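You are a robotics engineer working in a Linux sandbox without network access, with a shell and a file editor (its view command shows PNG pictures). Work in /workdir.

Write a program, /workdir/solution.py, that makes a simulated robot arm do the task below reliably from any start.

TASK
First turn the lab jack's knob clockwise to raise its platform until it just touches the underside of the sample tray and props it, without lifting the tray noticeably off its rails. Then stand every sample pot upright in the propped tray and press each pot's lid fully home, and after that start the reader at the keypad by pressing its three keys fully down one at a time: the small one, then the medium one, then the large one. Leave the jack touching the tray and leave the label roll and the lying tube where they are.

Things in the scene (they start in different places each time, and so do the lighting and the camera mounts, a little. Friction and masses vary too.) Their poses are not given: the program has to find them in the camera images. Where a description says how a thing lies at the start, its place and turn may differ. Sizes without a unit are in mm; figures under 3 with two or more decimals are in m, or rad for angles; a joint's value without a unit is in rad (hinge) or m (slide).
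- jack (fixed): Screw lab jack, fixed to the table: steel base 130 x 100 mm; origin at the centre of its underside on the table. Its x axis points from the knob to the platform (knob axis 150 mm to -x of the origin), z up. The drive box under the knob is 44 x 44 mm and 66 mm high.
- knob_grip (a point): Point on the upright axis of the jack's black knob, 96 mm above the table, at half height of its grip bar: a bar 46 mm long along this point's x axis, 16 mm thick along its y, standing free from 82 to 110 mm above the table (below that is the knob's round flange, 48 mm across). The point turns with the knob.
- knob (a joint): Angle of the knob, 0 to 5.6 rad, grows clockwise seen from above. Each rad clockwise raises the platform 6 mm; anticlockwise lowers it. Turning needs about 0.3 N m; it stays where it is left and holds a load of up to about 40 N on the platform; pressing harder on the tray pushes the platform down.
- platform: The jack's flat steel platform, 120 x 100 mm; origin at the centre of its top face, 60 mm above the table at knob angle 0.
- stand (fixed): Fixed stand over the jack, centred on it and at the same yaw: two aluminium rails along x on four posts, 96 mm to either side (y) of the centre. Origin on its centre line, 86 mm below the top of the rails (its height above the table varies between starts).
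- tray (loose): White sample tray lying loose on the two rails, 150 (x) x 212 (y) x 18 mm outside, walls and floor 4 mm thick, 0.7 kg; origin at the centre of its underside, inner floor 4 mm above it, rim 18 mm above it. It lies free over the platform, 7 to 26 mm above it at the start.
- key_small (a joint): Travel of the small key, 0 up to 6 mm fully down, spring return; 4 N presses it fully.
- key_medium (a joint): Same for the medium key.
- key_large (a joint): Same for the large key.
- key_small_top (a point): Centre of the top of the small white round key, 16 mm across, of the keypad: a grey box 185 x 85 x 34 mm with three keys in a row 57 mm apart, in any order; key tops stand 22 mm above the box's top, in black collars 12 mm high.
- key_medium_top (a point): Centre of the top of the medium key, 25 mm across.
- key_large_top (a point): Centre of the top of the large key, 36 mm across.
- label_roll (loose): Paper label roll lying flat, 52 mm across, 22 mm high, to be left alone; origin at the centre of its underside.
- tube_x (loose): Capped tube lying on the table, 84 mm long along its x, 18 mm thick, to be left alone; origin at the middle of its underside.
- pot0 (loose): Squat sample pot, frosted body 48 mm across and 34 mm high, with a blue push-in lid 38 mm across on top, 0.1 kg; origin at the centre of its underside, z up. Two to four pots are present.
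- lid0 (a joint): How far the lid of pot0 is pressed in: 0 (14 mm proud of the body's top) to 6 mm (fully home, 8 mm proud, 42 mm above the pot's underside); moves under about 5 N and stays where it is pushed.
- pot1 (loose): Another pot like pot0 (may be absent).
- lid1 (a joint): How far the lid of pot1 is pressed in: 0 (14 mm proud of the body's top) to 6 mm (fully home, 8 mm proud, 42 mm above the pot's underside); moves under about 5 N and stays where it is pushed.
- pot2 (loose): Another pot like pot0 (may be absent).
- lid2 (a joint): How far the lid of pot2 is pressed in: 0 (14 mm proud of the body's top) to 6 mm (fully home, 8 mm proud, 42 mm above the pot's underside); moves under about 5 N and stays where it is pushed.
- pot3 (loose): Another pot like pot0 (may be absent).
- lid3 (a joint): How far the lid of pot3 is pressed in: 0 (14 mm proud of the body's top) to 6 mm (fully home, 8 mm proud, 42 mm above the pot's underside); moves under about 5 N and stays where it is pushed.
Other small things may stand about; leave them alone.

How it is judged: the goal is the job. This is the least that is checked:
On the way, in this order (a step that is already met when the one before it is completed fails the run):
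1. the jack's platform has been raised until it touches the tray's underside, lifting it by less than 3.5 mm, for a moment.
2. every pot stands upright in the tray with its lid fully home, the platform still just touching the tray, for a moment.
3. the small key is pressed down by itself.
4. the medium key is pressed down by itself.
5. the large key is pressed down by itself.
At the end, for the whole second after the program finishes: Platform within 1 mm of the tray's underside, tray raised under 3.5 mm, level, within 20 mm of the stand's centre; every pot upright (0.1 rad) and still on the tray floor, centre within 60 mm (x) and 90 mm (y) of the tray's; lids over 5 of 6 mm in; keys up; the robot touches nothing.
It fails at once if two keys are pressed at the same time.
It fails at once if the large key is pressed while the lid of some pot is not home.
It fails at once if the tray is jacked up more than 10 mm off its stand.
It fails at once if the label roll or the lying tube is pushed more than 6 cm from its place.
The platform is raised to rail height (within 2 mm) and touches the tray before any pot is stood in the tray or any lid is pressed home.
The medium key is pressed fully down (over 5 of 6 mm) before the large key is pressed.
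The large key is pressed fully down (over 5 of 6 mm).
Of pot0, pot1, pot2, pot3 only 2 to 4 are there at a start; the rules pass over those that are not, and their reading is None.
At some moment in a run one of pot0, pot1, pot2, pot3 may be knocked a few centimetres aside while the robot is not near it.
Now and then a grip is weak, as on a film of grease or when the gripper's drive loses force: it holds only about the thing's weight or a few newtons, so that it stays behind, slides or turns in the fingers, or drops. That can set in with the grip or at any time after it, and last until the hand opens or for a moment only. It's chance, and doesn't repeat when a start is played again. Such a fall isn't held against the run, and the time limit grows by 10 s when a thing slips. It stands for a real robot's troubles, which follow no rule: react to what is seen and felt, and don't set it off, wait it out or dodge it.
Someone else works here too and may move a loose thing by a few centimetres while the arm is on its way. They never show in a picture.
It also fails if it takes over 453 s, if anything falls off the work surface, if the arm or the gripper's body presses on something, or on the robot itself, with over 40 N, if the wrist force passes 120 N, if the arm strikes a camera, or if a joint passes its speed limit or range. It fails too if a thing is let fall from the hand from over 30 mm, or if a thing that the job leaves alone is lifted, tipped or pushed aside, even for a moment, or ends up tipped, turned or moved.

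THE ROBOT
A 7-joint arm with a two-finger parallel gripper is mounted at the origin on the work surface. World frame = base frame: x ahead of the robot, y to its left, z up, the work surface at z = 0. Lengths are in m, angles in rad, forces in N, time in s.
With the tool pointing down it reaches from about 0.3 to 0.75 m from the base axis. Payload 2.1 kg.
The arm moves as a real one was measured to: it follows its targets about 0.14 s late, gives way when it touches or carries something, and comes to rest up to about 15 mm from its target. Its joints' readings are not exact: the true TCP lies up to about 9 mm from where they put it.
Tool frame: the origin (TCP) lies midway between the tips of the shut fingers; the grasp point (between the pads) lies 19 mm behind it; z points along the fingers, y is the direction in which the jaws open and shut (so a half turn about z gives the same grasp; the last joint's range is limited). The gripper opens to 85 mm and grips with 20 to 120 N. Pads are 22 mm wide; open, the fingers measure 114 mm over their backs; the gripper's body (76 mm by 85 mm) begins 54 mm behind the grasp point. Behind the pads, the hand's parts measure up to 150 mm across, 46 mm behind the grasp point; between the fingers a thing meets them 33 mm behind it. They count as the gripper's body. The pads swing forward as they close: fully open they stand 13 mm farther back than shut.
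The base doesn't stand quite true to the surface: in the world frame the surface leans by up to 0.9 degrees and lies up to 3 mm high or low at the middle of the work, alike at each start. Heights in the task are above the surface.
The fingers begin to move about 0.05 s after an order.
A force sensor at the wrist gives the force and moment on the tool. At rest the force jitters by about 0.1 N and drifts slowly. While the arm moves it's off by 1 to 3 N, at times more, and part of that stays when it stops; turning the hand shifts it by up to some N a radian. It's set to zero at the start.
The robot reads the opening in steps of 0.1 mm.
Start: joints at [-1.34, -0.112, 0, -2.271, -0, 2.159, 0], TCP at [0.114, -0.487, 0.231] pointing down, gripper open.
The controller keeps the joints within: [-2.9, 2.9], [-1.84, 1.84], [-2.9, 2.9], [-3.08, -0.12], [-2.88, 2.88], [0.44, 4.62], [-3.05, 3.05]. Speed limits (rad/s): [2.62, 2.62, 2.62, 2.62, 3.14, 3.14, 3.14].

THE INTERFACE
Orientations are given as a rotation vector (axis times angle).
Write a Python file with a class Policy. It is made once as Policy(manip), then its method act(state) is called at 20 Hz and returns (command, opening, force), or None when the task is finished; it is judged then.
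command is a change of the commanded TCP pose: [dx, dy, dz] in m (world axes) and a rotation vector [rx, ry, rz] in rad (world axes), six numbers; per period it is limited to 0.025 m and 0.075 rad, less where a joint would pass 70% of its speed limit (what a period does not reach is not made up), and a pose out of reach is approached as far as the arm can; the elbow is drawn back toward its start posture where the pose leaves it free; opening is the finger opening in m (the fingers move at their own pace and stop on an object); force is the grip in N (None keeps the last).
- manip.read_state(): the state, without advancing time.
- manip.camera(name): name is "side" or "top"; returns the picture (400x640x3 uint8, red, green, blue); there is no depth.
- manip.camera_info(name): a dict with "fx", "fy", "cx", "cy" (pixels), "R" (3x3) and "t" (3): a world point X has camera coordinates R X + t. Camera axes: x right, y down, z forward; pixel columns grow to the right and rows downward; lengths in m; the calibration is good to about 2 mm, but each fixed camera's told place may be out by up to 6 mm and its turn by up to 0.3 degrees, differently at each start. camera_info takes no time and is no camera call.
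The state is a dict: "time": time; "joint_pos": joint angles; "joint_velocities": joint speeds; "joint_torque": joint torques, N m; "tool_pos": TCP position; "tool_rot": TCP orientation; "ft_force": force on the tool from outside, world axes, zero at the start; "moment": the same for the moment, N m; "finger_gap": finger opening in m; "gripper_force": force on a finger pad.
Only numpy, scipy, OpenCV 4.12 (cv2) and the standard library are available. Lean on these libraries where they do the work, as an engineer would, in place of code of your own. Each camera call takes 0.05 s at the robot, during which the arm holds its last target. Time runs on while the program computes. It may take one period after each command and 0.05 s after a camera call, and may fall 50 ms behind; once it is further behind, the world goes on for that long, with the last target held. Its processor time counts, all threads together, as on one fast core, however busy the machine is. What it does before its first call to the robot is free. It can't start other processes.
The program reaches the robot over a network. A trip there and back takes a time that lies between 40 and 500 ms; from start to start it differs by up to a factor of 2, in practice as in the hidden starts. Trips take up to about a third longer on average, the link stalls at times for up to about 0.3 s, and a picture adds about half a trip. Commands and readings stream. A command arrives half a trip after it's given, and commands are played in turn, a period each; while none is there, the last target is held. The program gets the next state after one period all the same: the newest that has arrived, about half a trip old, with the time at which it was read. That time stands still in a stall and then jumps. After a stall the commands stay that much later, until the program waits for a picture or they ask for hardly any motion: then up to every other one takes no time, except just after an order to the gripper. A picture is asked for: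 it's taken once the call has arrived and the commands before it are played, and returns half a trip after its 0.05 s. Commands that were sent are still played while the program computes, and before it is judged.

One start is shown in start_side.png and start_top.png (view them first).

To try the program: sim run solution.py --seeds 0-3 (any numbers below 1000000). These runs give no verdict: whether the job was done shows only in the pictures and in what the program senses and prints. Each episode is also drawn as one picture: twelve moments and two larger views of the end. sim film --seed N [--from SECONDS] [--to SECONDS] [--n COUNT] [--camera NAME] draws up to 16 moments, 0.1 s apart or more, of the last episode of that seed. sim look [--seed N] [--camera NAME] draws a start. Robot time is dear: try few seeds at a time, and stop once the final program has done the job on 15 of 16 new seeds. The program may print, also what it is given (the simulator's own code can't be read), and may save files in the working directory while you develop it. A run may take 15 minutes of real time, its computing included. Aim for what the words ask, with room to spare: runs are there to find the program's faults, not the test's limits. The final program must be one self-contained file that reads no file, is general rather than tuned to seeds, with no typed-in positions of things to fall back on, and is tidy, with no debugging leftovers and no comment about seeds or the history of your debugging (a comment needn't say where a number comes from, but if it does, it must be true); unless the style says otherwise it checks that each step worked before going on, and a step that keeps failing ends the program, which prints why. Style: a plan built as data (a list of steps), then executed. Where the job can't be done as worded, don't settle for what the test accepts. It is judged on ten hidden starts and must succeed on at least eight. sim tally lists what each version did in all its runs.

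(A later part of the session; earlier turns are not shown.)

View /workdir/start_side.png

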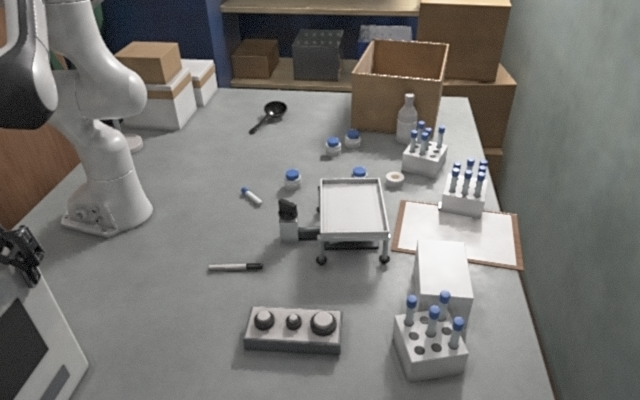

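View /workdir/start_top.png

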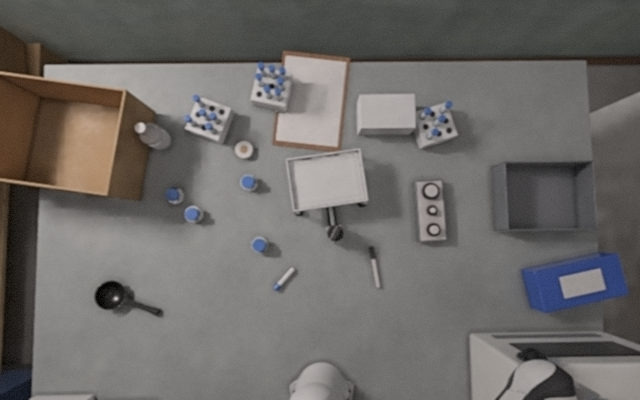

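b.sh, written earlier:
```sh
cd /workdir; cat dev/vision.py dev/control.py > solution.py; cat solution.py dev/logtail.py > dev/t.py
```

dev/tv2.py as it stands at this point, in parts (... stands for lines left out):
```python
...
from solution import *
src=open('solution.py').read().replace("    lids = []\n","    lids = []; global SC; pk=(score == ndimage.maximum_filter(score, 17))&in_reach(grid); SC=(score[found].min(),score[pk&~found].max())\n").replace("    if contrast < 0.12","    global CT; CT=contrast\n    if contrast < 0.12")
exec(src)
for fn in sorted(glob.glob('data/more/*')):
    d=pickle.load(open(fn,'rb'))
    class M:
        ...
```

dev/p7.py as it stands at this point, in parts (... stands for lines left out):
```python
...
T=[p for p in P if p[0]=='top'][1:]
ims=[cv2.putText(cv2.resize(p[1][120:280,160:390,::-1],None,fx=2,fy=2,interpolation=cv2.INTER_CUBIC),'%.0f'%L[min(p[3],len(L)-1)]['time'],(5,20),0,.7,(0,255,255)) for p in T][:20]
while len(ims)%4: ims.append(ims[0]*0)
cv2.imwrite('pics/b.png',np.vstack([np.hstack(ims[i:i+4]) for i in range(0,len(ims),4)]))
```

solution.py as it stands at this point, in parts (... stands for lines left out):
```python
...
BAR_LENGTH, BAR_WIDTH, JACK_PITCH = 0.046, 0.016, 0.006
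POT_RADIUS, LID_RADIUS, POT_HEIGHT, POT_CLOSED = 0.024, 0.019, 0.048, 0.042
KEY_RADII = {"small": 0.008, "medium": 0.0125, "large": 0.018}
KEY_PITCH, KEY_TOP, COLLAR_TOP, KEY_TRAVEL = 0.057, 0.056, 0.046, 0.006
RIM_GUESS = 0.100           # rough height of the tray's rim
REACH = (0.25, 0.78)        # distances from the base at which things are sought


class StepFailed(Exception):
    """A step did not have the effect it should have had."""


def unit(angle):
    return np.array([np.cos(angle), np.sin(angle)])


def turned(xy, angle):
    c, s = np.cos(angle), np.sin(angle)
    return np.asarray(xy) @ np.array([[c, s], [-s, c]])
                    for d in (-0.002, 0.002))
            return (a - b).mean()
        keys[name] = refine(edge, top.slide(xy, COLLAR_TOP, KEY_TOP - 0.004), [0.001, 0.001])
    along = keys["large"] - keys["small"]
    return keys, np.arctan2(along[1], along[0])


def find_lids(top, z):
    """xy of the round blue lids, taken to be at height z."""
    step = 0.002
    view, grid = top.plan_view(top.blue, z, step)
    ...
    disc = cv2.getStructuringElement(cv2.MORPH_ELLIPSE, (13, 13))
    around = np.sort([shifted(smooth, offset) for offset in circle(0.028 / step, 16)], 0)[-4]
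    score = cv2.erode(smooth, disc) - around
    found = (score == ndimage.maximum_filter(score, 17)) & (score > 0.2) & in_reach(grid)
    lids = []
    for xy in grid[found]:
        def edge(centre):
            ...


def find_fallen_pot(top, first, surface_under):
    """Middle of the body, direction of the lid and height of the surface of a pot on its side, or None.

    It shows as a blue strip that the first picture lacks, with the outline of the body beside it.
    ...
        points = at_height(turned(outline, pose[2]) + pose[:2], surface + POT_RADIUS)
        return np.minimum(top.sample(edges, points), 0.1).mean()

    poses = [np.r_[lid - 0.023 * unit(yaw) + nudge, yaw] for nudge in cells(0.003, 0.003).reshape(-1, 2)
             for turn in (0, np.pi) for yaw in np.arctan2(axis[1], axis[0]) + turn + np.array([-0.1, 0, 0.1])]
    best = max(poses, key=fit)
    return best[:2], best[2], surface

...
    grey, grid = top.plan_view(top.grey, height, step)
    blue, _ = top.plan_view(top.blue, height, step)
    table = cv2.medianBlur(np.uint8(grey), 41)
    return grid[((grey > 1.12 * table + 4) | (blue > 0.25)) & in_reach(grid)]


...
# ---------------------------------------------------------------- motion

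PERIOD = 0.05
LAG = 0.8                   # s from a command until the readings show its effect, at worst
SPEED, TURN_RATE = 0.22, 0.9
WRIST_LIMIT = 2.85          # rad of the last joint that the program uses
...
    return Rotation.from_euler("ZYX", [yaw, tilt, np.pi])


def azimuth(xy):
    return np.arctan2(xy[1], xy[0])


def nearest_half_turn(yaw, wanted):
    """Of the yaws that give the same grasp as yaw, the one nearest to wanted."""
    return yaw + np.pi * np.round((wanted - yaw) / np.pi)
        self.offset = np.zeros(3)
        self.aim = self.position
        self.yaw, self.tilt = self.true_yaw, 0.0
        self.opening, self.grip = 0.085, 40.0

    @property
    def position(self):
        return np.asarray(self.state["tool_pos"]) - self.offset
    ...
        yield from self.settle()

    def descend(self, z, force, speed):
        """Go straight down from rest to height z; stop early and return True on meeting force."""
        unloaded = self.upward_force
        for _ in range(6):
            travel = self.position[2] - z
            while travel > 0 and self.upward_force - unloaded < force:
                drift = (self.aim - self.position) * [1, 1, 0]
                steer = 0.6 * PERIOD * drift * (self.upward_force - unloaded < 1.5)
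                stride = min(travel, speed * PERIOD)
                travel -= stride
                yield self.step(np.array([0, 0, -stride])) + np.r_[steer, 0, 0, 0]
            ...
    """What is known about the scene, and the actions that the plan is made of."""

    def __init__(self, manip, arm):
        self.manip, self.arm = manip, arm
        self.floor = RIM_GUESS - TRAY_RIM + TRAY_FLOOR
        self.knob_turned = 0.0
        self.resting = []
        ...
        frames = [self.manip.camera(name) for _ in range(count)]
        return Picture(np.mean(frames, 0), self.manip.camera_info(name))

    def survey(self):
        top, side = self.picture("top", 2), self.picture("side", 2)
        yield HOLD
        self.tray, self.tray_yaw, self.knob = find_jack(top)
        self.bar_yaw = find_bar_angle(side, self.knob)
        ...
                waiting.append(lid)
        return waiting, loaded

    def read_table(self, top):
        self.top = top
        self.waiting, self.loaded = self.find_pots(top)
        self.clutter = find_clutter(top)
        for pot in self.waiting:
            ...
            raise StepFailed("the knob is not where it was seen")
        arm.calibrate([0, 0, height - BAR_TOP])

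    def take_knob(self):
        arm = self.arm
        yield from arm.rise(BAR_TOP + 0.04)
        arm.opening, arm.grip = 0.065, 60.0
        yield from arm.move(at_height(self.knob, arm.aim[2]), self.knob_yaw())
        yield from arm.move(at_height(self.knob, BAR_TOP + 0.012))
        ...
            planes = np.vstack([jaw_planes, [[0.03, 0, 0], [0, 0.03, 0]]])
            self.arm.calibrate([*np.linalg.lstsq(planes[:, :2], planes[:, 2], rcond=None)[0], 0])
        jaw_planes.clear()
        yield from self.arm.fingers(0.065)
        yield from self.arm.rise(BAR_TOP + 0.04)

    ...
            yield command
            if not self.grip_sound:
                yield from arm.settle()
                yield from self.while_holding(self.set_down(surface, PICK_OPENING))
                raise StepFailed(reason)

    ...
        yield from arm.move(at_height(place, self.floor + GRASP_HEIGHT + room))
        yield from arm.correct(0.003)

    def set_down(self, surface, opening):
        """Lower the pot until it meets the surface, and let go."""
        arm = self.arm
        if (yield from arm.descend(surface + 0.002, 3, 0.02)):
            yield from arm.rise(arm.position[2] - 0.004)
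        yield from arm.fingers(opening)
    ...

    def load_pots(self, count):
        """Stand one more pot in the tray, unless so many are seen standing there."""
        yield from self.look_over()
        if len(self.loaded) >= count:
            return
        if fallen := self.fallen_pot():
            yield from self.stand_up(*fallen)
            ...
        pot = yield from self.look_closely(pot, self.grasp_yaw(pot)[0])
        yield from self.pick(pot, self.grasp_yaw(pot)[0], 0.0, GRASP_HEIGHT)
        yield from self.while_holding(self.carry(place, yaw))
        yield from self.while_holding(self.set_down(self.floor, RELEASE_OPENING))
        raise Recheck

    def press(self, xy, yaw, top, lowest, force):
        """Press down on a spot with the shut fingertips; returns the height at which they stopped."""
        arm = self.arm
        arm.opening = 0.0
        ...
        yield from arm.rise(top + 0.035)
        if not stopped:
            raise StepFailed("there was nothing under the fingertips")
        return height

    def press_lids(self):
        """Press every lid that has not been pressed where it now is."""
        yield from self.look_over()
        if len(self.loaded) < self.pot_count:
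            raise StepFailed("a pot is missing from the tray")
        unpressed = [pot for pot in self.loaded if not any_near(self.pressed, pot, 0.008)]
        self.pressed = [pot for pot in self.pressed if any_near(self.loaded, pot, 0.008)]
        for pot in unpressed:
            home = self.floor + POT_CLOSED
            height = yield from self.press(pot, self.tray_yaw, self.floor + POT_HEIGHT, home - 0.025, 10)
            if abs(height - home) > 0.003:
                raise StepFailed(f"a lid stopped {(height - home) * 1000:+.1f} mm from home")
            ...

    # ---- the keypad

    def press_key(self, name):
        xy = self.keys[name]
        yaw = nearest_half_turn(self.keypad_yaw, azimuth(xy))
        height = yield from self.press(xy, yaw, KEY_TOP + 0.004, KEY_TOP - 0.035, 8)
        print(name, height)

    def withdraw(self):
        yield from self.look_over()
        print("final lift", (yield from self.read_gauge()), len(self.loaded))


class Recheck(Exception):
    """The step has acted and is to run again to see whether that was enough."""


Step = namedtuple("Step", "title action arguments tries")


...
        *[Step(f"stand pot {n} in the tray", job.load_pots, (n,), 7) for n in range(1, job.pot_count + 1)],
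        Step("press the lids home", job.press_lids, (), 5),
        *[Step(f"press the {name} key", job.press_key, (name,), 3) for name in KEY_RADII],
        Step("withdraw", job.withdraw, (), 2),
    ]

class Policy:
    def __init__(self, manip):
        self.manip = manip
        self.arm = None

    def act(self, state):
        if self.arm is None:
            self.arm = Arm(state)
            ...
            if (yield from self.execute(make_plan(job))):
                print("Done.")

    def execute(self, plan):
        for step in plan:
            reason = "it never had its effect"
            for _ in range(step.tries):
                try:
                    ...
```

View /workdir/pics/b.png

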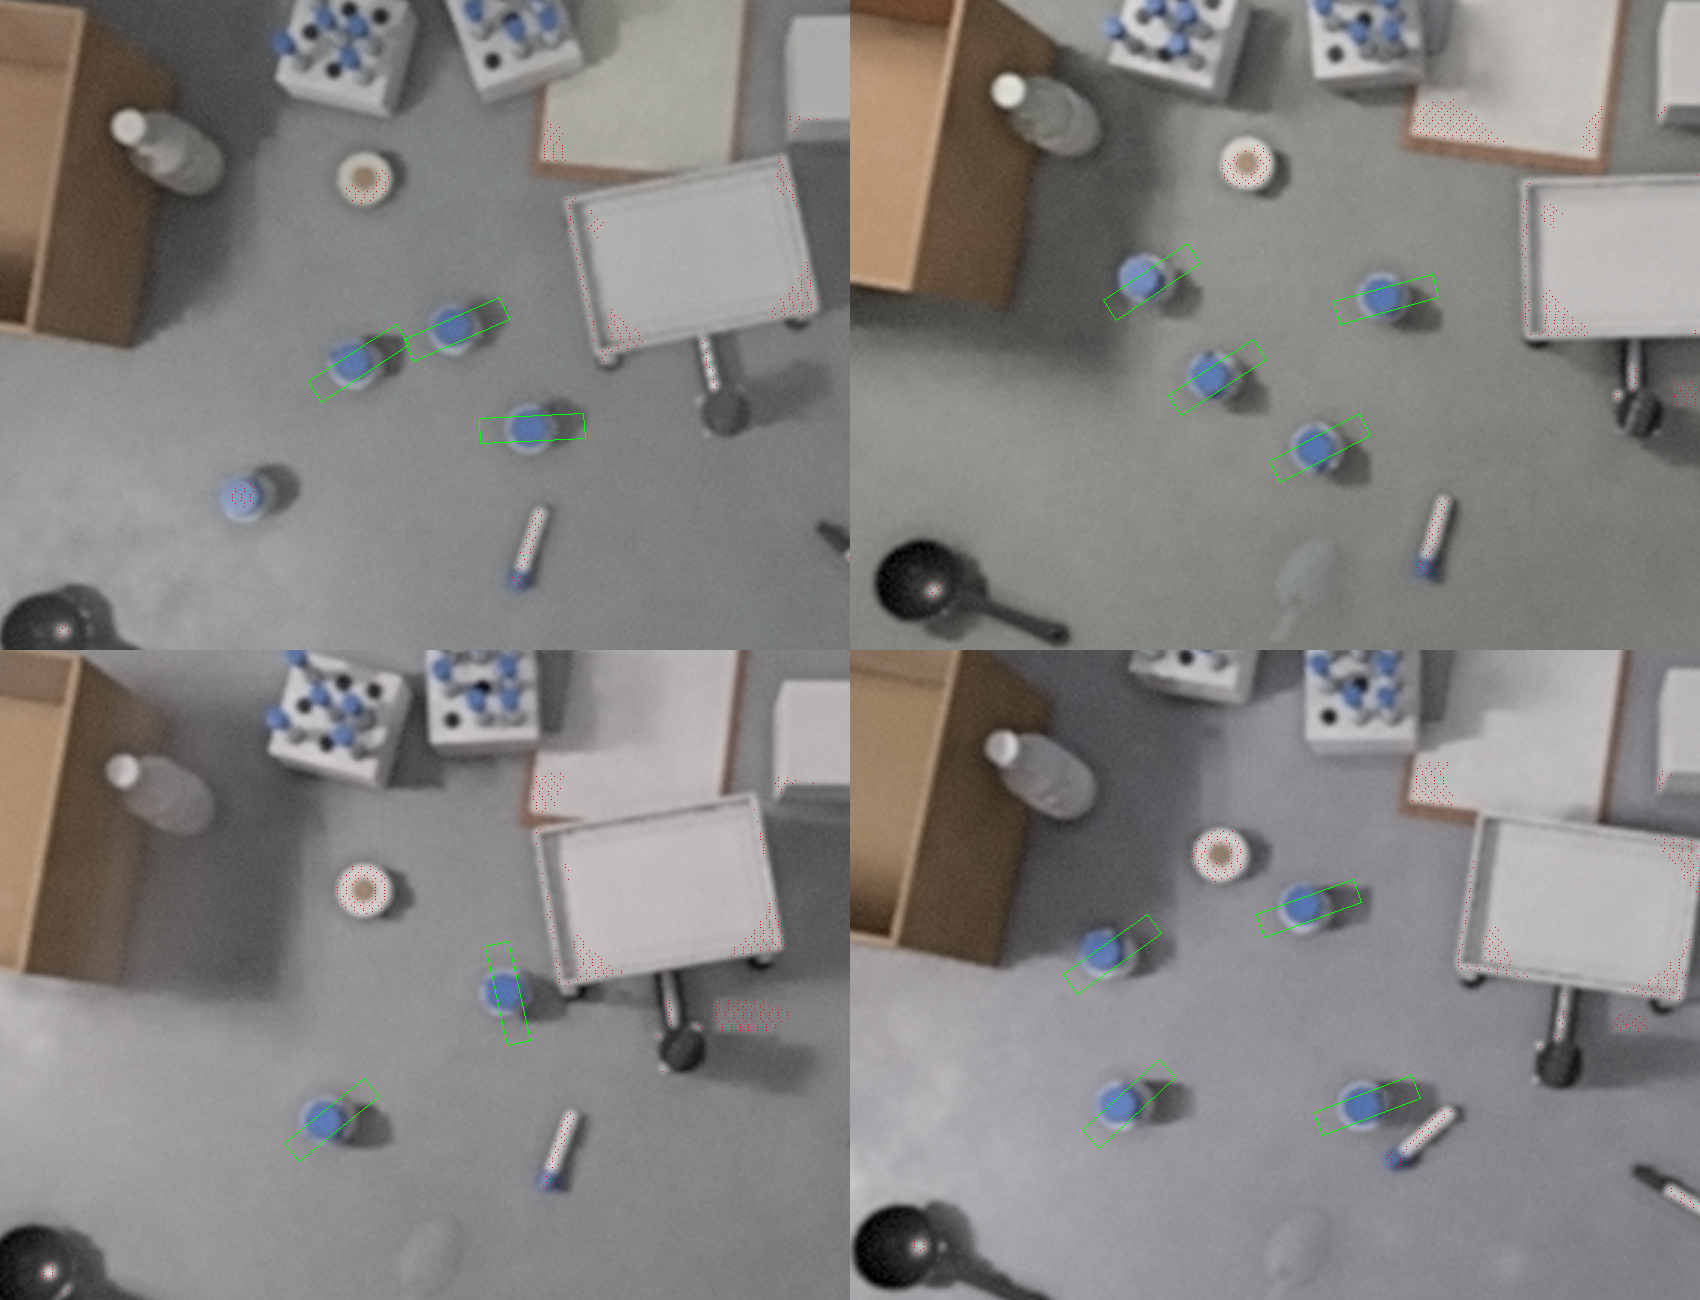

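```bash
cd /workdir; cat > dev/tv4.py <<'E'
import pickle,glob,sys; sys.path.insert(0,'.')
from solution import *
pics=[]
for fn in sorted(glob.glob('data/more/*'))+glob.glob('data/s*.pkl'):
    d=pickle.load(open(fn,'rb')); pics.append((fn,Picture(d['top'][0],d['top_info'])))
for fn in glob.glob('data/run*'):
    L,P=pickle.load(open(fn,'rb')); pics+=[(fn,Picture(*p[1:3])) for p in P if p[0]=='top'][2:]
R=[];C=[]
for fn,top in pics:
    step=.002
    view, grid = top.plan_view(top.blue, .048, step)
    smooth = cv2.GaussianBlur(view, (0, 0), 1)
    disc = cv2.getStructuringElement(cv2.MORPH_ELLIPSE, (13, 13))
    around = np.sort([shifted(smooth, offset) for offset in circle(0.028 / step, 16)], 0)[-4]
    score = cv2.erode(smooth, disc) - around; most=cv2.dilate(smooth,disc)-around
    f=(score == ndimage.maximum_filter(score, 17)) & (score > 0.05) & in_reach(grid)
    for c in map(tuple,np.argwhere(f)):
        u,v=top.project(at_height(grid[c],.048))
        R.append((score[c],score[c]/most[c],smooth[c]-np.median(smooth),*grid[c])); C.append(cv2.getRectSubPix(top.rgb,(30,30),(u,v)))
R=np.array(R); print(len(pics),len(R))
print('sure',np.percentile(R[R[:,0]>.22,:3],[0,1,50],axis=0))
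idx=[i for i in np.argsort(-R[:,1]) if R[i,0]<.24][:96]
ims=[cv2.putText(cv2.resize(C[i][...,::-1].astype(np.uint8),(130,130)),'%.2f %.2f %.2f'%tuple(R[i,:3]),(0,12),0,.45,(0,255,255)) for i in idx]
while len(ims)%12: ims.append(ims[0]*0)
cv2.imwrite('pics/b.png',np.vstack([np.hstack(ims[i:i+12]) for i in range(0,len(ims),12)]))
E
python3 dev/tv4.py
```

View /workdir/pics/b.png

```text
329 1351
sure [[0.2454825  0.53084809 0.40844843]
 [0.2869383  0.68482482 0.42272602]
 [0.3872878  0.7586199  0.55114388]]
```

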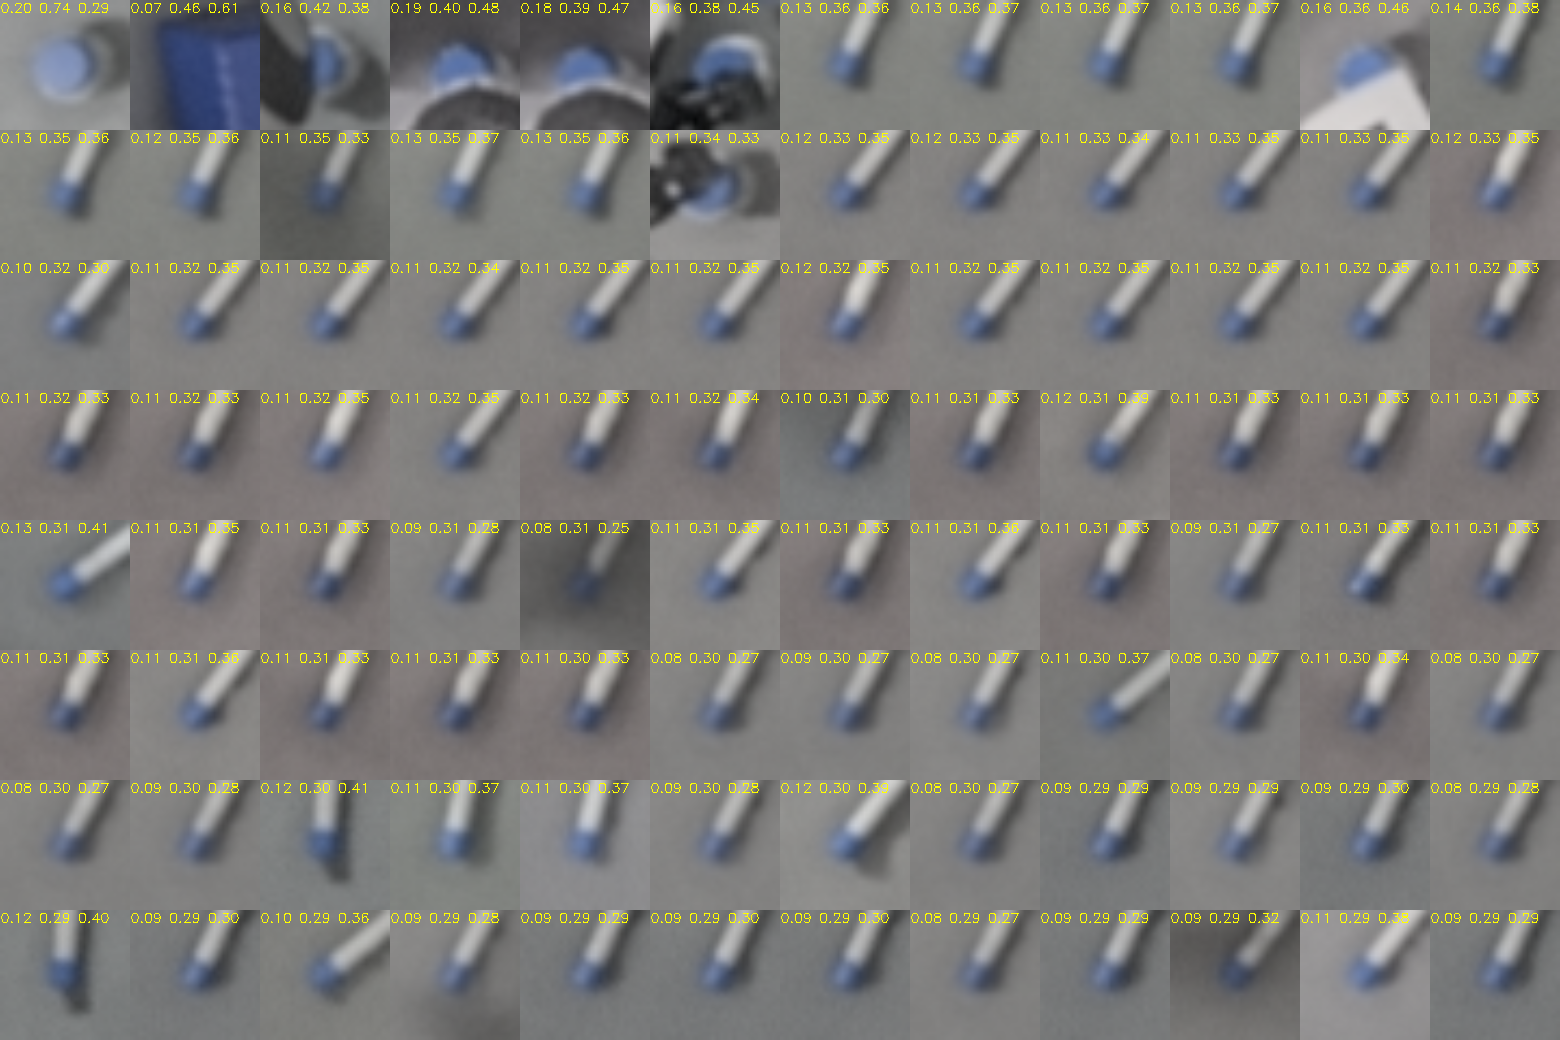

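```bash
cd /workdir; python3 - <<'E'
def rep(s,a,b):
    assert a in s,a
    return s.replace(a,b)
s=open('/workdir/dev/vision.py').read()
s='''"""Prop the tray with the lab jack, stand the pots in it, press their lids and start the reader.

Things are found in the top camera's picture. Touching and turning the knob ties the arm's readings
to that camera; the side camera tells when the tray leaves its rails; all pressing is done by feel.
The plan is a list of steps (make_plan). Each step checks its own result and is tried again if need be.
"""
'''+s
s=rep(s,'''    found = (score == ndimage.maximum_filter(score, 17)) & (score > 0.2) & in_reach(grid)
''','''    filled = score > np.maximum(0.55 * (cv2.dilate(smooth, disc) - around), 0.05)
    found = ((score == ndimage.maximum_filter(score, 17)) & filled & in_reach(grid)
             & (around < np.median(view) + 0.25))
''')
s=rep(s,'"""xy of the round blue lids, taken to be at height z."""','"""xy of the lids, taken to be at height z: evenly blue discs, however pale the glare makes them."""')
s=rep(s,"grid[((grey > 1.12 * table + 4) | (blue > 0.25)) & in_reach(grid)]","grid[(grey > 1.12 * table + 4) | (blue > 0.25)]")
s=rep(s,"KEY_PITCH, KEY_TOP, COLLAR_TOP, KEY_TRAVEL = 0.057, 0.056, 0.046, 0.006","KEY_PITCH, KEY_TOP, COLLAR_TOP = 0.057, 0.056, 0.046")
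s=rep(s,"RIM_GUESS = 0.100           # rough","\nRIM_GUESS = 0.100           # rough")
s=rep(s,'''    """A step did not have the effect it should have had."""
''','''    """A step did not have the effect it should have had."""


class Recheck(Exception):
    """A step has acted and is to run again, to see whether that was enough."""
''')
s=rep(s,'''"""Middle of the body, direction of the lid and height of the surface of a pot on its side, or None.''','''"""A pot on its side (middle of its body, direction of its lid, height it lies at), or None.''')
s=rep(s,'''    poses = [np.r_[lid - 0.023 * unit(yaw) + nudge, yaw] for nudge in cells(0.003, 0.003).reshape(-1, 2)
             for turn in (0, np.pi) for yaw in np.arctan2(axis[1], axis[0]) + turn + np.array([-0.1, 0, 0.1])]
''','''    yaws = azimuth(axis) + np.add.outer([0, np.pi], [-0.1, 0, 0.1]).ravel()
    poses = [np.r_[lid - 0.023 * unit(yaw) + nudge, yaw]
             for yaw in yaws for nudge in cells(0.003, 0.003).reshape(-1, 2)]
''')
s=rep(s,'''    along = keys["large"] - keys["small"]
    return keys, np.arctan2(along[1], along[0])''','''    return keys, azimuth(keys["large"] - keys["small"])''')
s=rep(s,'''def turned(xy''','''def azimuth(xy):
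    return np.arctan2(xy[1], xy[0])


def turned(xy''')
open('/workdir/dev/vision.py','w').write(s)

s=open('/workdir/dev/control.py').read()
s=rep(s,'''def azimuth(xy):
    return np.arctan2(xy[1], xy[0])


''','')
s=rep(s,'''class Recheck(Exception):
    """The step has acted and is to run again to see whether that was enough."""


''','''# ---------------------------------------------------------------- the plan

''')
s=rep(s,'''        self.opening, self.grip = 0.085, 40.0
''','''        self.opening, self.grip = 0.085, 40.0
        self.free_down_to = self.aim[2]
''')
s=rep(s,'''        """Go straight down from rest to height z; stop early and return True on meeting force."""
''','''        """Go straight down from rest to height z; stop early and return True on meeting force.

        free_down_to is left at the last height at which nothing was felt.
        """
''')
s=rep(s,'''                drift = (self.aim - self.position) * [1, 1, 0]
                steer = 0.6 * PERIOD * drift * (self.upward_force - unloaded < 1.5)
''','''                steer = np.zeros(3)
                if self.upward_force - unloaded < 1.5:
                    self.free_down_to = self.position[2]
                    steer[:2] = 0.6 * PERIOD * (self.aim - self.position)[:2]
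''')
s=rep(s,"arm.opening, arm.grip = 0.065, 60.0","arm.opening, arm.grip = PICK_OPENING, 60.0")
s=rep(s,"yield from self.arm.fingers(0.065)","yield from self.arm.fingers(PICK_OPENING)")
s=rep(s,'''    def set_down(self, surface, opening):
        """Lower the pot until it meets the surface, and let go."""
        arm = self.arm
        if (yield from arm.descend(surface + 0.002, 3, 0.02)):''','''    def set_down(self, lowest, opening):
        """Lower the pot until it stands, which a weak grip may not let the wrist feel, and let go."""
        arm = self.arm
        if (yield from arm.descend(lowest, 3, 0.02)):''')
s=rep(s,"self.set_down(surface, PICK_OPENING)","self.set_down(surface + grasp_height, PICK_OPENING)")
s=rep(s,"self.set_down(self.floor, RELEASE_OPENING)","self.set_down(self.floor + 0.005, RELEASE_OPENING)")
s=rep(s,'''        """Press down on a spot with the shut fingertips; returns the height at which they stopped."""''','''        """Press on a spot with the shut fingertips; returns where they stopped and how far it gave."""''')
s=rep(s,'''        return height

''','''        return height, arm.free_down_to - height

''')
s=rep(s,"            height = yield from self.press(pot, self.tray_yaw, self.floor + POT_HEIGHT, home - 0.025, 10)","            height, _ = yield from self.press(pot, self.tray_yaw, home + 0.006, home - 0.025, 10)")
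s=rep(s,'''        height = yield from self.press(xy, yaw, KEY_TOP + 0.004, KEY_TOP - 0.035, 8)
        print(name, height)
''','''        _, travel = yield from self.press(xy, yaw, KEY_TOP + 0.004, KEY_TOP - 0.035, 8)
        if travel < 0.0025:
            raise StepFailed(f"the key gave only {travel * 1000:.1f} mm")
''')
s=rep(s,'''        yield from self.look_over()
        print("final lift", (yield from self.read_gauge()), len(self.loaded))
''','''        """Leave everything alone, and see that the tray and the pots are where they belong."""
        yield from self.look_over()
        if len(self.loaded) < self.pot_count:
            raise StepFailed("a pot is missing from the tray")
        if np.linalg.norm(fit_tray(self.top, self.tray, self.tray_yaw)[0] - self.tray) > 0.012:
            raise StepFailed("the tray has shifted on its stand")
''')
s=rep(s,'''        Step("withdraw", job''','''        Step("withdraw and check the tray", job''')
s=rep(s,'''    def survey(self):
''','''    def survey(self):
        """Find the jack, the keys and the pots while the arm is still out of the way."""
''')
s=rep(s,'''    def read_table(self, top):
''','''    def read_table(self, top):
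        """Note the pots, and what else lies on the table, as a top picture shows them."""
''')
s=rep(s,'''    def take_knob(self):
''','''    def take_knob(self):
        """Grip the knob's bar; if it sits askew in the fingers, expect it further round next time."""
''')
s=rep(s,'''    def press_key(self, name):
''','''    def press_key(self, name):
        """Press a key to its stop with twice the force it needs; it must be felt to give on the way."""
''')
s=rep(s,"LAG = 0.8                   # s from a command until the readings show its effect, at worst","LAG = 0.8                   # s allowed from a command until the readings show its effect")
s=rep(s,"""        self.manip, self.arm = manip, arm
""","""        self.manip, self.arm = manip, arm
""")
s=rep(s,'''        self.arm = None

''','''        self.arm = self.job = self.commands = None

''')
s=rep(s,'''    def execute(self, plan):
''','''    def execute(self, plan):
        """Run the steps in order; returns False after saying why, if one of them keeps failing."""
''')
open('/workdir/dev/control.py','w').write(s)
E
sh dev/b.sh; sed -i 's/^exec(src)/exec(src)/' dev/tv2.py; python3 dev/tv2.py | awk '{print}' | sed -n '18,22p'; python3 - <<'E'
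import pickle,glob,sys
sys.path.insert(0,'/workdir')
from solution import *
print([len(find_lids(Picture(d['top'][0],d['top_info']),.048)) for d in (pickle.load(open(f,'rb')) for f in sorted(glob.glob('/workdir/data/more/*')))])
E
awk 'length>110' solution.py; wc -l solution.py; sed -n '/- motion$/,$p' solution.py
```

```text
[ 0.64 -0.08]  0.04 ct 0.38 [-148.   -0.] bar  0.63 [ 0.5  -0.39] [ 56.  57. 113.] 3 [0.37 0.09] [20, 20, 20] rmax 0.68
[ 0.65 -0.05]  0.05 ct 0.33 [-150.   -1.] bar  0.15 [ 0.52 -0.35] [ 56.  57. 113.] 2 [0.37 0.1 ] [20, 20] rmax 0.69
[ 0.62 -0.01]  0.18 ct 0.28 [-148.   -4.] bar  0.21 [ 0.52 -0.29] [ 56.  56. 112.] 4 [0.2  0.09] [20, 20, 20, 20] rmax 0.62
[ 0.62 -0.04]  0.16 ct 0.30 [-151.   -1.] bar  0.75 [ 0.48 -0.3 ] [ 56.  56. 112.] 2 [0.34 0.09] [20, 20] rmax 0.65
[ 0.57 -0.01]  0.07 ct 0.31 [-149.    0.] bar  0.31 [ 0.49 -0.29] [ 56.  57. 113.] 3 [0.33 0.1 ] [20, 20, 20] rmax 0.61
[2, 4, 2, 3, 4, 2, 4, 3, 3, 3, 3, 4, 4, 4, 3, 2, 4, 3, 2, 4, 2, 3, 2, 4, 4, 4, 2, 2, 4, 3, 2, 4, 2, 2, 3, 4, 2, 3, 2, 2, 2, 4, 4, 4, 3, 3, 4, 2, 2, 3, 3, 3, 2, 4, 4, 4, 3, 3, 2, 2]
952 solution.py
# ---------------------------------------------------------------- motion

PERIOD = 0.05
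LAG = 0.8                   # s allowed from a command until the readings show its effect
SPEED, TURN_RATE = 0.22, 0.9
WRIST_LIMIT = 2.85          # rad of the last joint that the program uses
HOLD = np.zeros(6)


def attitude(yaw, tilt):
    """Tool pointing down, its x axis at yaw, tilted about the jaws' axis."""
    return Rotation.from_euler("ZYX", [yaw, tilt, np.pi])


def nearest_half_turn(yaw, wanted):
    """Of the yaws that give the same grasp as yaw, the one nearest to wanted."""
    return yaw + np.pi * np.round((wanted - yaw) / np.pi)


class Arm:
    """Motions as generators that yield one command a period.

    Positions are those that the top camera sees; offset leads from them to the arm's readings.
    """

    def __init__(self, state):
        self.state = state
        self.offset = np.zeros(3)
        self.aim = self.position
        self.yaw, self.tilt = self.true_yaw, 0.0
        self.opening, self.grip = 0.085, 40.0
        self.free_down_to = self.aim[2]

    @property
    def position(self):
        return np.asarray(self.state["tool_pos"]) - self.offset

    @property
    def true_yaw(self):
        return azimuth(Rotation.from_rotvec(self.state["tool_rot"]).apply([1, 0, 0]))

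    @property
    def gap(self):
        return self.state["finger_gap"]

    @property
    def upward_force(self):
        return self.state["ft_force"][2]

    def calibrate(self, error):
        self.offset = self.offset + error
        self.aim = self.aim - error

    def step(self, shift, turn=0.0, tip=0.0):
        before = attitude(self.yaw, self.tilt)
        self.aim, self.yaw, self.tilt = self.aim + shift, self.yaw + turn, self.tilt + tip
        return np.r_[shift, (attitude(self.yaw, self.tilt) * before.inv()).as_rotvec()]

    def move(self, goal, yaw=None, tilt=None, speed=SPEED):
        """Glide along a straight line; the arm is still on its way when this returns."""
        shift = np.asarray(goal) - self.aim
        turn = 0.0 if yaw is None else yaw - self.yaw
        tip = 0.0 if tilt is None else tilt - self.tilt
        distance = np.linalg.norm(shift)
        duration = max(distance / speed, 2 * np.sqrt(distance), np.hypot(turn, tip) / TURN_RATE, 0.2)
        phase = np.linspace(0, 1, int(duration / PERIOD) + 2)
        for share in np.diff(phase ** 2 * (3 - 2 * phase)):
            yield self.step(shift * share, turn * share, tip * share)

    def rise(self, z, speed=SPEED):
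        if self.aim[2] < z:
            yield from self.move([*self.aim[:2], z], speed=speed)

    def settle(self):
        """Wait until all commands have been played and the arm and the fingers are at rest."""
        start, recent = self.state["time"], []
        while self.state["time"] < start + 3:
            yield HOLD
            now = self.state["time"]
            recent = [r for r in recent if now - 0.3 < r[0] < now]
            recent.append((now, *self.position, self.gap, 0.05 * self.state["joint_pos"][6]))
            if now > start + LAG and len(recent) > 3 and np.ptp(recent[-4:], axis=0)[1:].max() < 3e-4:
                return

    def correct(self, tolerance=0.002):
        """Settle, and make up for the arm's coming to rest beside its aim.

        The height is taken as it is: going up again would reverse the friction in the joints.
        """
        for _ in range(4):
            yield from self.settle()
            self.aim = np.r_[self.aim[:2], self.position[2]]
            error = self.aim - self.position
            twist = (attitude(self.yaw, self.tilt)
                     * Rotation.from_rotvec(self.state["tool_rot"]).inv()).as_rotvec()
            if np.linalg.norm(error) < tolerance and np.linalg.norm(twist) < 0.04:
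                return
            for _ in range(5):
                yield np.r_[error, twist * (np.linalg.norm(twist) > 0.025)] / 5
        yield from self.settle()
        if np.linalg.norm((self.aim - self.position)[:2]) > 0.008:
            raise StepFailed("the arm does not get to where it is sent")

    def fingers(self, opening):
        self.opening = opening
        yield from self.settle()

    def descend(self, z, force, speed):
        """Go straight down from rest to height z; stop early and return True on meeting force.

        free_down_to is left at the last height at which nothing was felt.
        """
        unloaded = self.upward_force
        for _ in range(6):
            travel = self.position[2] - z
            while travel > 0 and self.upward_force - unloaded < force:
                steer = np.zeros(3)
                if self.upward_force - unloaded < 1.5:
                    self.free_down_to = self.position[2]
                    steer[:2] = 0.6 * PERIOD * (self.aim - self.position)[:2]
                stride = min(travel, speed * PERIOD)
                travel -= stride
                yield self.step(np.array([0, 0, -stride])) + np.r_[steer, 0, 0, 0]
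            yield from self.settle()
            if self.upward_force - unloaded > 0.8 * force:
                return True
            if self.position[2] < z + 0.002:
                return False
        raise StepFailed("the arm does not go down")


# ---------------------------------------------------------------- the job

OUTLOOK = np.array([0.32, -0.05, 0.21])     # TCP position that leaves the cameras a free view
SAFE_HEIGHT = 0.17
LIFT_WANTED, LIFT_NOTICED = 0.0011, 0.0003  # of the tray off its rails
LIFT_STROKE, LIFT_PROBE = 0.0009, 0.0004    # longest and shortest rise between two pictures
GRASP_HEIGHT = 0.012                        # TCP above the underside of a pot that is held
PICK_OPENING, RELEASE_OPENING = 0.072, 0.060
RIGHTING_TILT = 1.0                         # rad; leaves a fallen pot well short of its tipping point
SLOTS = np.array([[0.032, -0.042], [-0.032, -0.042], [0.032, 0.042], [-0.032, 0.042]])


def clearance(points, xy, yaw, half_size):
    """Distance from a box (half sizes along the tool's x and y) to the nearest of some points."""
    if not len(points):
        return 1.0
    beyond = np.abs(turned(np.reshape(points, (-1, 2)) - xy, -yaw)) - half_size
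    return (np.linalg.norm(np.maximum(beyond, 0), axis=1) + np.minimum(beyond.max(1), 0)).min()


def finger_box(opening):
    return np.array([0.012, opening / 2 + 0.015])


def pot_outlines(pots):
    return np.reshape([pot + circle(POT_RADIUS, 24) for pot in pots], (-1, 2))


def nearest(places, xy):
    return min(places, key=lambda place: np.linalg.norm(place - xy), default=None)


def any_near(places, xy, distance):
    return any(np.linalg.norm(place - xy) < distance for place in places)


class Job:
    """What is known about the scene, and the actions that the plan is made of."""

    def __init__(self, manip, arm):
        self.manip, self.arm = manip, arm
        self.floor = RIM_GUESS - TRAY_RIM + TRAY_FLOOR
        self.knob_turned = 0.0
        self.resting = []
        self.grip_sound = True
        self.pressed = []

    # ---- looking

    def picture(self, name, count=1):
        frames = [self.manip.camera(name) for _ in range(count)]
        return Picture(np.mean(frames, 0), self.manip.camera_info(name))

    def survey(self):
        """Find the jack, the keys and the pots while the arm is still out of the way."""
        top, side = self.picture("top", 2), self.picture("side", 2)
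        yield HOLD
        self.tray, self.tray_yaw, self.knob = find_jack(top)
        self.bar_yaw = find_bar_angle(side, self.knob)
        self.keys, self.keypad_yaw = find_keys(top)
        self.gauge = TrayGauge(side, self.tray, self.tray_yaw)
        self.first_top = top
        self.read_table(top)
        self.pot_count = len(self.waiting)
        if not 2 <= self.pot_count <= 4:
            raise StepFailed(f"{self.pot_count} pots seen, but there must be 2 to 4")

    def over_tray(self, xy, margin=0.0):
        local = np.abs(turned(xy - self.tray, -self.tray_yaw))
        return np.all(local < np.array([TRAY_X, TRAY_Y]) / 2 + margin, axis=-1)

    def find_pots(self, top):
        """The upright pots on the table and those in the tray."""
        waiting, loaded = [], []
        for lid in find_lids(top, POT_HEIGHT):
            raised = top.slide(lid, POT_HEIGHT - 0.003, self.floor + POT_CLOSED)
            if self.over_tray(raised):
                loaded.append(raised)
            else:
                waiting.append(lid)
        return waiting, loaded

    def read_table(self, top):
        """Note the pots, and what else lies on the table, as a top picture shows them."""
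        self.top = top
        self.waiting, self.loaded = self.find_pots(top)
        self.clutter = find_clutter(top)
        for pot in self.waiting:
            for seen in (pot, top.slide(pot, POT_HEIGHT - 0.01, 0.012)):
                self.clutter = self.clutter[np.linalg.norm(self.clutter - seen, axis=1) > 0.031]

    def look_over(self):
        """Move out of the way and see where the pots are."""
        arm = self.arm
        if np.linalg.norm(arm.aim - OUTLOOK) > 0.001:
            yield from arm.rise(SAFE_HEIGHT)
            if arm.tilt:
                yield from arm.move(arm.aim, tilt=0.0)
            yield from arm.move(OUTLOOK, azimuth(OUTLOOK))
            yield from arm.settle()
        self.read_table(self.picture("top"))
        yield HOLD

    def look_closely(self, pot, yaw):
        """Where the pot is now, seen with the hand waiting just beside the line of sight."""
        side = 1 if turned(pot - self.top.eye[:2], -azimuth(pot))[1] > 0 else -1
        beside = pot + 0.11 * unit(azimuth(pot) + side * 2.3)
        yield from self.arm.move(at_height(beside, 0.15), yaw)
        yield from self.arm.settle()
        others = [other for other in self.waiting if other is not pot]
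        seen, _ = self.find_pots(self.picture("top"))
        yield HOLD
        now = nearest(seen, pot)
        if now is None or np.linalg.norm(now - pot) > 0.06:
            return pot
        self.waiting = seen + [other for other in others if not any_near(seen, other, 0.045)]
        return now

    def read_gauge(self):
        lift = self.gauge.lift(self.picture("side"))
        yield HOLD
        return lift

    # ---- the jack

    def knob_yaw(self):
        """Yaw at which to take the bar so that the wrist can turn it clockwise the farthest."""
        return nearest_half_turn(self.bar_yaw, azimuth(self.knob) + WRIST_LIMIT - np.pi / 2)

    def feel_knob(self):
        """Touch the top of the knob, which gives the error of the arm's height reading."""
        arm = self.arm
        yield from arm.rise(arm.aim[2] + 0.03)
        arm.opening = 0.0
        crosswise = nearest_half_turn(self.bar_yaw + np.pi / 2, self.knob_yaw() - 1)
        yield from arm.move(at_height(self.knob, 0.22), crosswise)
        yield from arm.move(at_height(self.knob, BAR_TOP + 0.022))
        yield from arm.correct()
        touched = yield from arm.descend(BAR_TOP - 0.016, 3, 0.012)
        height = arm.position[2]
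        yield from arm.rise(BAR_TOP + 0.04)
        if not touched:
            raise StepFailed("the knob is not where it was seen")
        arm.calibrate([0, 0, height - BAR_TOP])

    def take_knob(self):
        """Grip the knob's bar; if it sits askew in the fingers, expect it further round next time."""
        arm = self.arm
        yield from arm.rise(BAR_TOP + 0.04)
        arm.opening, arm.grip = PICK_OPENING, 60.0
        yield from arm.move(at_height(self.knob, arm.aim[2]), self.knob_yaw())
        yield from arm.move(at_height(self.knob, BAR_TOP + 0.012))
        yield from arm.correct()
        if (yield from arm.descend(FLANGE_TOP + 0.009, 5, 0.025)):
            raise StepFailed("the fingers do not get down beside the knob's bar")
        yield from arm.fingers(0.0)
        if not self.holds_knob():
            self.bar_yaw -= np.clip((arm.gap - BAR_WIDTH) / 0.025, 0, np.pi / 2)
            raise StepFailed(f"the fingers closed to {arm.gap * 1000:.0f} mm on the knob's bar")

    def holds_knob(self):
        return abs(self.arm.gap - BAR_WIDTH) < 0.004

    def turn_knob(self, stroke, jaw_planes):
        """Raise the platform by a stroke, giving way sideways; returns the rise that the turn made.

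        The plane midway between the jaws is noted in jaw_planes.
        """
        arm, start = self.arm, self.arm.true_yaw
        yield from arm.move([*arm.position[:2], arm.aim[2]], arm.yaw - stroke / JACK_PITCH)
        yield from arm.settle()
        if not self.holds_knob():
            raise StepFailed("the knob slipped in the fingers")
        angle = azimuth(unit(start - arm.true_yaw))
        self.bar_yaw, self.knob_turned = arm.yaw, self.knob_turned + angle
        normal = unit(arm.true_yaw + np.pi / 2)
        jaw_planes.append([*normal, normal @ (arm.position[:2] - self.knob)])
        return angle * JACK_PITCH

    def leave_knob(self, jaw_planes):
        """Let go. The jaw planes all hold the knob's axis, which ties the arm to the camera."""
        if len(jaw_planes) >= 3:
            planes = np.vstack([jaw_planes, [[0.03, 0, 0], [0, 0.03, 0]]])
            self.arm.calibrate([*np.linalg.lstsq(planes[:, :2], planes[:, 2], rcond=None)[0], 0])
        jaw_planes.clear()
        yield from self.arm.fingers(PICK_OPENING)
        yield from self.arm.rise(BAR_TOP + 0.04)

    def prop_tray(self):
        """Turn the knob until the side camera sees the tray just off its rails and following the knob.

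        Moving shadows shift the gauge a little, so the lift counts from its last readings at rest.
        """
        jaw_planes = []
        try:
            yield from self.take_knob()
            reading = yield from self.read_gauge()
            self.resting = self.resting or [reading]
            while self.knob_turned < 0.030 / JACK_PITCH:
                lift = reading - np.median(self.resting[-3:])
                if lift > LIFT_NOTICED:
                    risen = yield from self.turn_knob(max(LIFT_WANTED - lift, LIFT_PROBE), jaw_planes)
                    before, reading = reading, (yield from self.read_gauge())
                    if reading - before > 0.4 * risen or lift > LIFT_WANTED + LIFT_PROBE:
                        break
                    self.resting += [reading] * 2
                elif self.arm.state["joint_pos"][6] > WRIST_LIMIT - 0.2:
                    yield from self.leave_knob(jaw_planes)
                    yield from self.take_knob()
                    reading = yield from self.read_gauge()
                else:
                    self.resting.append(reading)
                    yield from self.turn_knob(LIFT_STROKE, jaw_planes)
                    reading = yield from self.read_gauge()
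            else:
                raise StepFailed("the tray does not rise although the knob has been turned")
        except StepFailed:
            yield from self.leave_knob(jaw_planes)
            raise
        yield from self.leave_knob(jaw_planes)

    def feel_floor(self):
        """Touch the middle of the propped tray to learn the height of its floor."""
        arm = self.arm
        arm.opening = 0.0
        yield from arm.move(at_height(self.tray, SAFE_HEIGHT - 0.02), azimuth(self.tray))
        yield from arm.move(at_height(self.tray, 0.115))
        yield from arm.settle()
        touched = yield from arm.descend(0.06, 3, 0.015)
        self.floor = arm.position[2]
        yield from arm.rise(SAFE_HEIGHT)
        if not touched:
            raise StepFailed("the tray's floor is not where it was seen")

    # ---- the pots

    def jack_outline(self):
        return np.vstack([turned(tray_outline(0.008).reshape(-1, 2), self.tray_yaw) + self.tray,
                          self.knob + circle(0.032)])

    def grasp_yaw(self, pot):
        """The yaw that keeps the hand farthest from the things around a pot, and the room it leaves."""
        low = np.vstack([self.clutter, pot_outlines([p for p in self.waiting if p is not pot])])
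        low = low[np.linalg.norm(low - pot, axis=1) < 0.1]
        tall = self.jack_outline()

        def room(yaw):
            return min(clearance(low, pot, yaw, finger_box(PICK_OPENING)),
                       clearance(tall, pot, yaw, [0.03, 0.075]), 0.02)

        yaw = max(np.arange(-np.pi / 2, np.pi / 2, 0.1) + azimuth(pot),
                  key=lambda yaw: room(yaw) - 0.0005 * abs(yaw - azimuth(pot)))
        return yaw, room(yaw)

    def free_place(self):
        """Place and yaw for the next pot: over the platform, with room for the fingers."""
        walls = turned(tray_outline(-0.004, 40).reshape(-1, 2), self.tray_yaw) + self.tray
        things = np.vstack([walls, pot_outlines(self.loaded)])

        def merit(option):
            local, turn, cost = option
            xy = turned(local, self.tray_yaw) + self.tray
            if any_near(self.loaded, xy, POT_RADIUS):
                return -1
            return min(np.linalg.norm(things - xy, axis=1).min() - POT_RADIUS, 0.009,
                       clearance(things, xy, self.tray_yaw + turn, finger_box(RELEASE_OPENING))) - cost

        options = [(slot + nudge, turn, 2e-4 * rank + 0.05 * np.linalg.norm(nudge) + 0.001 * abs(turn))
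                   for rank, slot in enumerate(SLOTS) for nudge in cells(0.024, 0.008).reshape(-1, 2)
                   for turn in (0, -0.8, 0.8, 1.57)]
        local, turn, _ = best = max(options, key=merit)
        if merit(best) < -0.003:
            raise StepFailed("there is no room for another pot in the tray")
        return turned(local, self.tray_yaw) + self.tray, self.tray_yaw + turn

    def holds_pot(self):
        """True while the fingers grip a pot's body with their full force."""
        arm = self.arm
        return abs(arm.gap - 2 * POT_RADIUS) < 0.003 and arm.state["gripper_force"] > arm.grip / 2

    def while_holding(self, motion):
        """Run a motion, but break it off if the pot leaves the fingers."""
        for command in motion:
            yield command
            self.grip_sound = self.grip_sound and self.holds_pot()
            if self.arm.opening == 0 and self.arm.gap < LID_RADIUS:
                raise StepFailed("the pot slipped out of the fingers")

    @property
    def carry_height(self):
        return self.floor + POT_HEIGHT + GRASP_HEIGHT + 0.03

    def pick(self, pot, yaw, surface, grasp_height):
        """Take a pot and lift it to the carrying height; put it back if the grip is not sound."""
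        arm = self.arm
        arm.opening, arm.grip = PICK_OPENING, 40.0
        yield from arm.move(at_height(pot, max(arm.aim[2] - 0.02, surface + 0.08)), yaw)
        yield from arm.move(at_height(pot, surface + POT_HEIGHT + 0.016))
        yield from arm.correct()
        if (yield from arm.descend(surface + grasp_height, 4, 0.025)):
            raise StepFailed("the fingers met something on their way down")
        yield from arm.fingers(0.0)
        for command in itertools.chain(arm.rise(surface + 0.05, 0.04), arm.rise(self.carry_height, 0.1)):
            self.grip_sound = self.holds_pot()
            reason = f"poor grip ({arm.gap * 1000:.0f} mm, {arm.state['gripper_force']:.0f} N)"
            yield command
            if not self.grip_sound:
                yield from arm.settle()
                yield from self.while_holding(self.set_down(surface + grasp_height, PICK_OPENING))
                raise StepFailed(reason)

    def carry(self, place, yaw):
        """Bring the pot to just above its place, leaving more room under it if it may have slid."""
        arm = self.arm
        yield from arm.move(at_height(place, self.carry_height), yaw, speed=0.16)
        room = 0.04 if self.grip_sound else 0.06
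        yield from arm.move(at_height(place, self.floor + GRASP_HEIGHT + room))
        yield from arm.correct(0.003)

    def set_down(self, lowest, opening):
        """Lower the pot until it stands, which a weak grip may not let the wrist feel, and let go."""
        arm = self.arm
        if (yield from arm.descend(lowest, 3, 0.02)):
            yield from arm.rise(arm.position[2] - 0.004)
        yield from arm.fingers(opening)

    def fallen_pot(self):
        """A pot on its side, if fewer pots are seen standing than there were at first."""
        if len(self.waiting) + len(self.loaded) >= self.pot_count:
            return None
        top = self.top

        def surface_under(seen):
            return self.floor * self.over_tray(top.slide(seen, POT_HEIGHT, RIM_GUESS + 0.02), 0.005)

        return find_fallen_pot(top, self.first_top, surface_under)

    def stand_up(self, pot, lid_yaw, surface):
        """Take a fallen pot to a clear spot and set it on its base's edge, so that it drops upright."""
        arm = self.arm
        things = np.vstack([self.clutter, pot_outlines(self.waiting), self.jack_outline()])
        things = things[np.linalg.norm(things - pot, axis=1) > 0.035]
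        side = 1 if azimuth(pot) > azimuth(self.tray) or surface else -1

        def room(spot):
            yaw = azimuth(spot) - side * np.pi / 2
            return min(clearance(things, spot - 0.04 * unit(yaw), yaw, [0.1, 0.07]), 0.05)

        spots = [distance * unit(azimuth(self.tray) + side * turn)
                 for distance in (0.42, 0.46, 0.5) for turn in np.arange(0.4, 1.1, 0.05)]
        spot = max(spots, key=lambda spot: room(spot) - 0.03 * np.linalg.norm(spot - pot))
        wrist = np.clip(azimuth(unit(lid_yaw - azimuth(pot))), -WRIST_LIMIT, WRIST_LIMIT)
        yield from self.pick(pot, azimuth(pot) + wrist, surface, POT_RADIUS - 0.009)
        yield from self.while_holding(itertools.chain(
            arm.move(at_height(spot, self.carry_height), azimuth(spot) - side * np.pi / 2),
            arm.move(at_height(spot, 0.1), tilt=-RIGHTING_TILT),
            arm.move(at_height(spot, 0.06)),
            arm.correct(0.005),
            self.set_down(0.01, 0.085)))

    def load_pots(self, count):
        """Stand one more pot in the tray, unless so many are seen standing there."""
        yield from self.look_over()
        if len(self.loaded) >= count:
            return
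        if fallen := self.fallen_pot():
            yield from self.stand_up(*fallen)
            raise Recheck
        if not self.waiting:
            raise StepFailed("a pot is missing: it is not seen standing or lying anywhere")
        place, yaw = self.free_place()
        pot = max(self.waiting, key=lambda p: self.grasp_yaw(p)[1] - 0.01 * np.linalg.norm(p - place))
        self.arm.opening = PICK_OPENING
        pot = yield from self.look_closely(pot, self.grasp_yaw(pot)[0])
        yield from self.pick(pot, self.grasp_yaw(pot)[0], 0.0, GRASP_HEIGHT)
        yield from self.while_holding(self.carry(place, yaw))
        yield from self.while_holding(self.set_down(self.floor + 0.005, RELEASE_OPENING))
        raise Recheck

    def press(self, xy, yaw, top, lowest, force):
        """Press on a spot with the shut fingertips; returns where they stopped and how far it gave."""
        arm = self.arm
        arm.opening = 0.0
        yield from arm.move(at_height(xy, max(arm.aim[2], top + 0.035)), yaw)
        yield from arm.move(at_height(xy, top + 0.016))
        yield from arm.correct()
        stopped = yield from arm.descend(lowest, force, 0.011)
        height = arm.position[2]
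        yield from arm.rise(top + 0.035)
        if not stopped:
            raise StepFailed("there was nothing under the fingertips")
        return height, arm.free_down_to - height

    def press_lids(self):
        """Press every lid that has not been pressed where it now is."""
        yield from self.look_over()
        if len(self.loaded) < self.pot_count:
            raise StepFailed("a pot is missing from the tray")
        unpressed = [pot for pot in self.loaded if not any_near(self.pressed, pot, 0.008)]
        self.pressed = [pot for pot in self.pressed if any_near(self.loaded, pot, 0.008)]
        for pot in unpressed:
            home = self.floor + POT_CLOSED
            height, _ = yield from self.press(pot, self.tray_yaw, home + 0.006, home - 0.025, 10)
            if abs(height - home) > 0.003:
                raise StepFailed(f"a lid stopped {(height - home) * 1000:+.1f} mm from home")
            self.pressed.append(pot)
        if unpressed:
            raise Recheck

    # ---- the keypad

    def press_key(self, name):
        """Press a key to its stop with twice the force it needs; it must be felt to give on the way."""
        xy = self.keys[name]
        yaw = nearest_half_turn(self.keypad_yaw, azimuth(xy))
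        _, travel = yield from self.press(xy, yaw, KEY_TOP + 0.004, KEY_TOP - 0.035, 8)
        if travel < 0.0025:
            raise StepFailed(f"the key gave only {travel * 1000:.1f} mm")

    def withdraw(self):
        """Leave everything alone, and see that the tray and the pots are where they belong."""
        yield from self.look_over()
        if len(self.loaded) < self.pot_count:
            raise StepFailed("a pot is missing from the tray")
        if np.linalg.norm(fit_tray(self.top, self.tray, self.tray_yaw)[0] - self.tray) > 0.012:
            raise StepFailed("the tray has shifted on its stand")


# ---------------------------------------------------------------- the plan

Step = namedtuple("Step", "title action arguments tries")


def make_plan(job):
    """The steps that follow the survey, for the scene that it found."""
    return [
        Step("feel the knob's height", job.feel_knob, (), 2),
        Step("prop the tray", job.prop_tray, (), 5),
        Step("feel the tray's floor", job.feel_floor, (), 2),
        *[Step(f"stand pot {n} in the tray", job.load_pots, (n,), 7) for n in range(1, job.pot_count + 1)],
        Step("press the lids home", job.press_lids, (), 5),
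        *[Step(f"press the {name} key", job.press_key, (name,), 3) for name in KEY_RADII],
        Step("withdraw and check the tray", job.withdraw, (), 2),
    ]


class Policy:
    def __init__(self, manip):
        self.manip = manip
        self.arm = self.job = self.commands = None

    def act(self, state):
        if self.arm is None:
            self.arm = Arm(state)
            self.job = Job(self.manip, self.arm)
            self.commands = self.run(self.job)
        self.arm.state = state
        command = next(self.commands, None)
        return None if command is None else (command, self.arm.opening, self.arm.grip)

    def run(self, job):
        if (yield from self.execute([Step("survey the table", job.survey, (), 3)])):
            if (yield from self.execute(make_plan(job))):
                print("Done.")

    def execute(self, plan):
        """Run the steps in order; returns False after saying why, if one of them keeps failing."""
        for step in plan:
            reason = "it never had its effect"
            for _ in range(step.tries):
                try:
                    yield from step.action(*step.arguments)
                    print(f"{self.arm.state['time']:.0f} s: {step.title}: done")
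                    break
                except Recheck:
                    pass
                except StepFailed as failure:
                    reason = str(failure)
                    print(f"{self.arm.state['time']:.0f} s: {step.title}: {reason}")
            else:
                print(f"Stopped: could not {step.title}: {reason}.")
                return False
        return True
```

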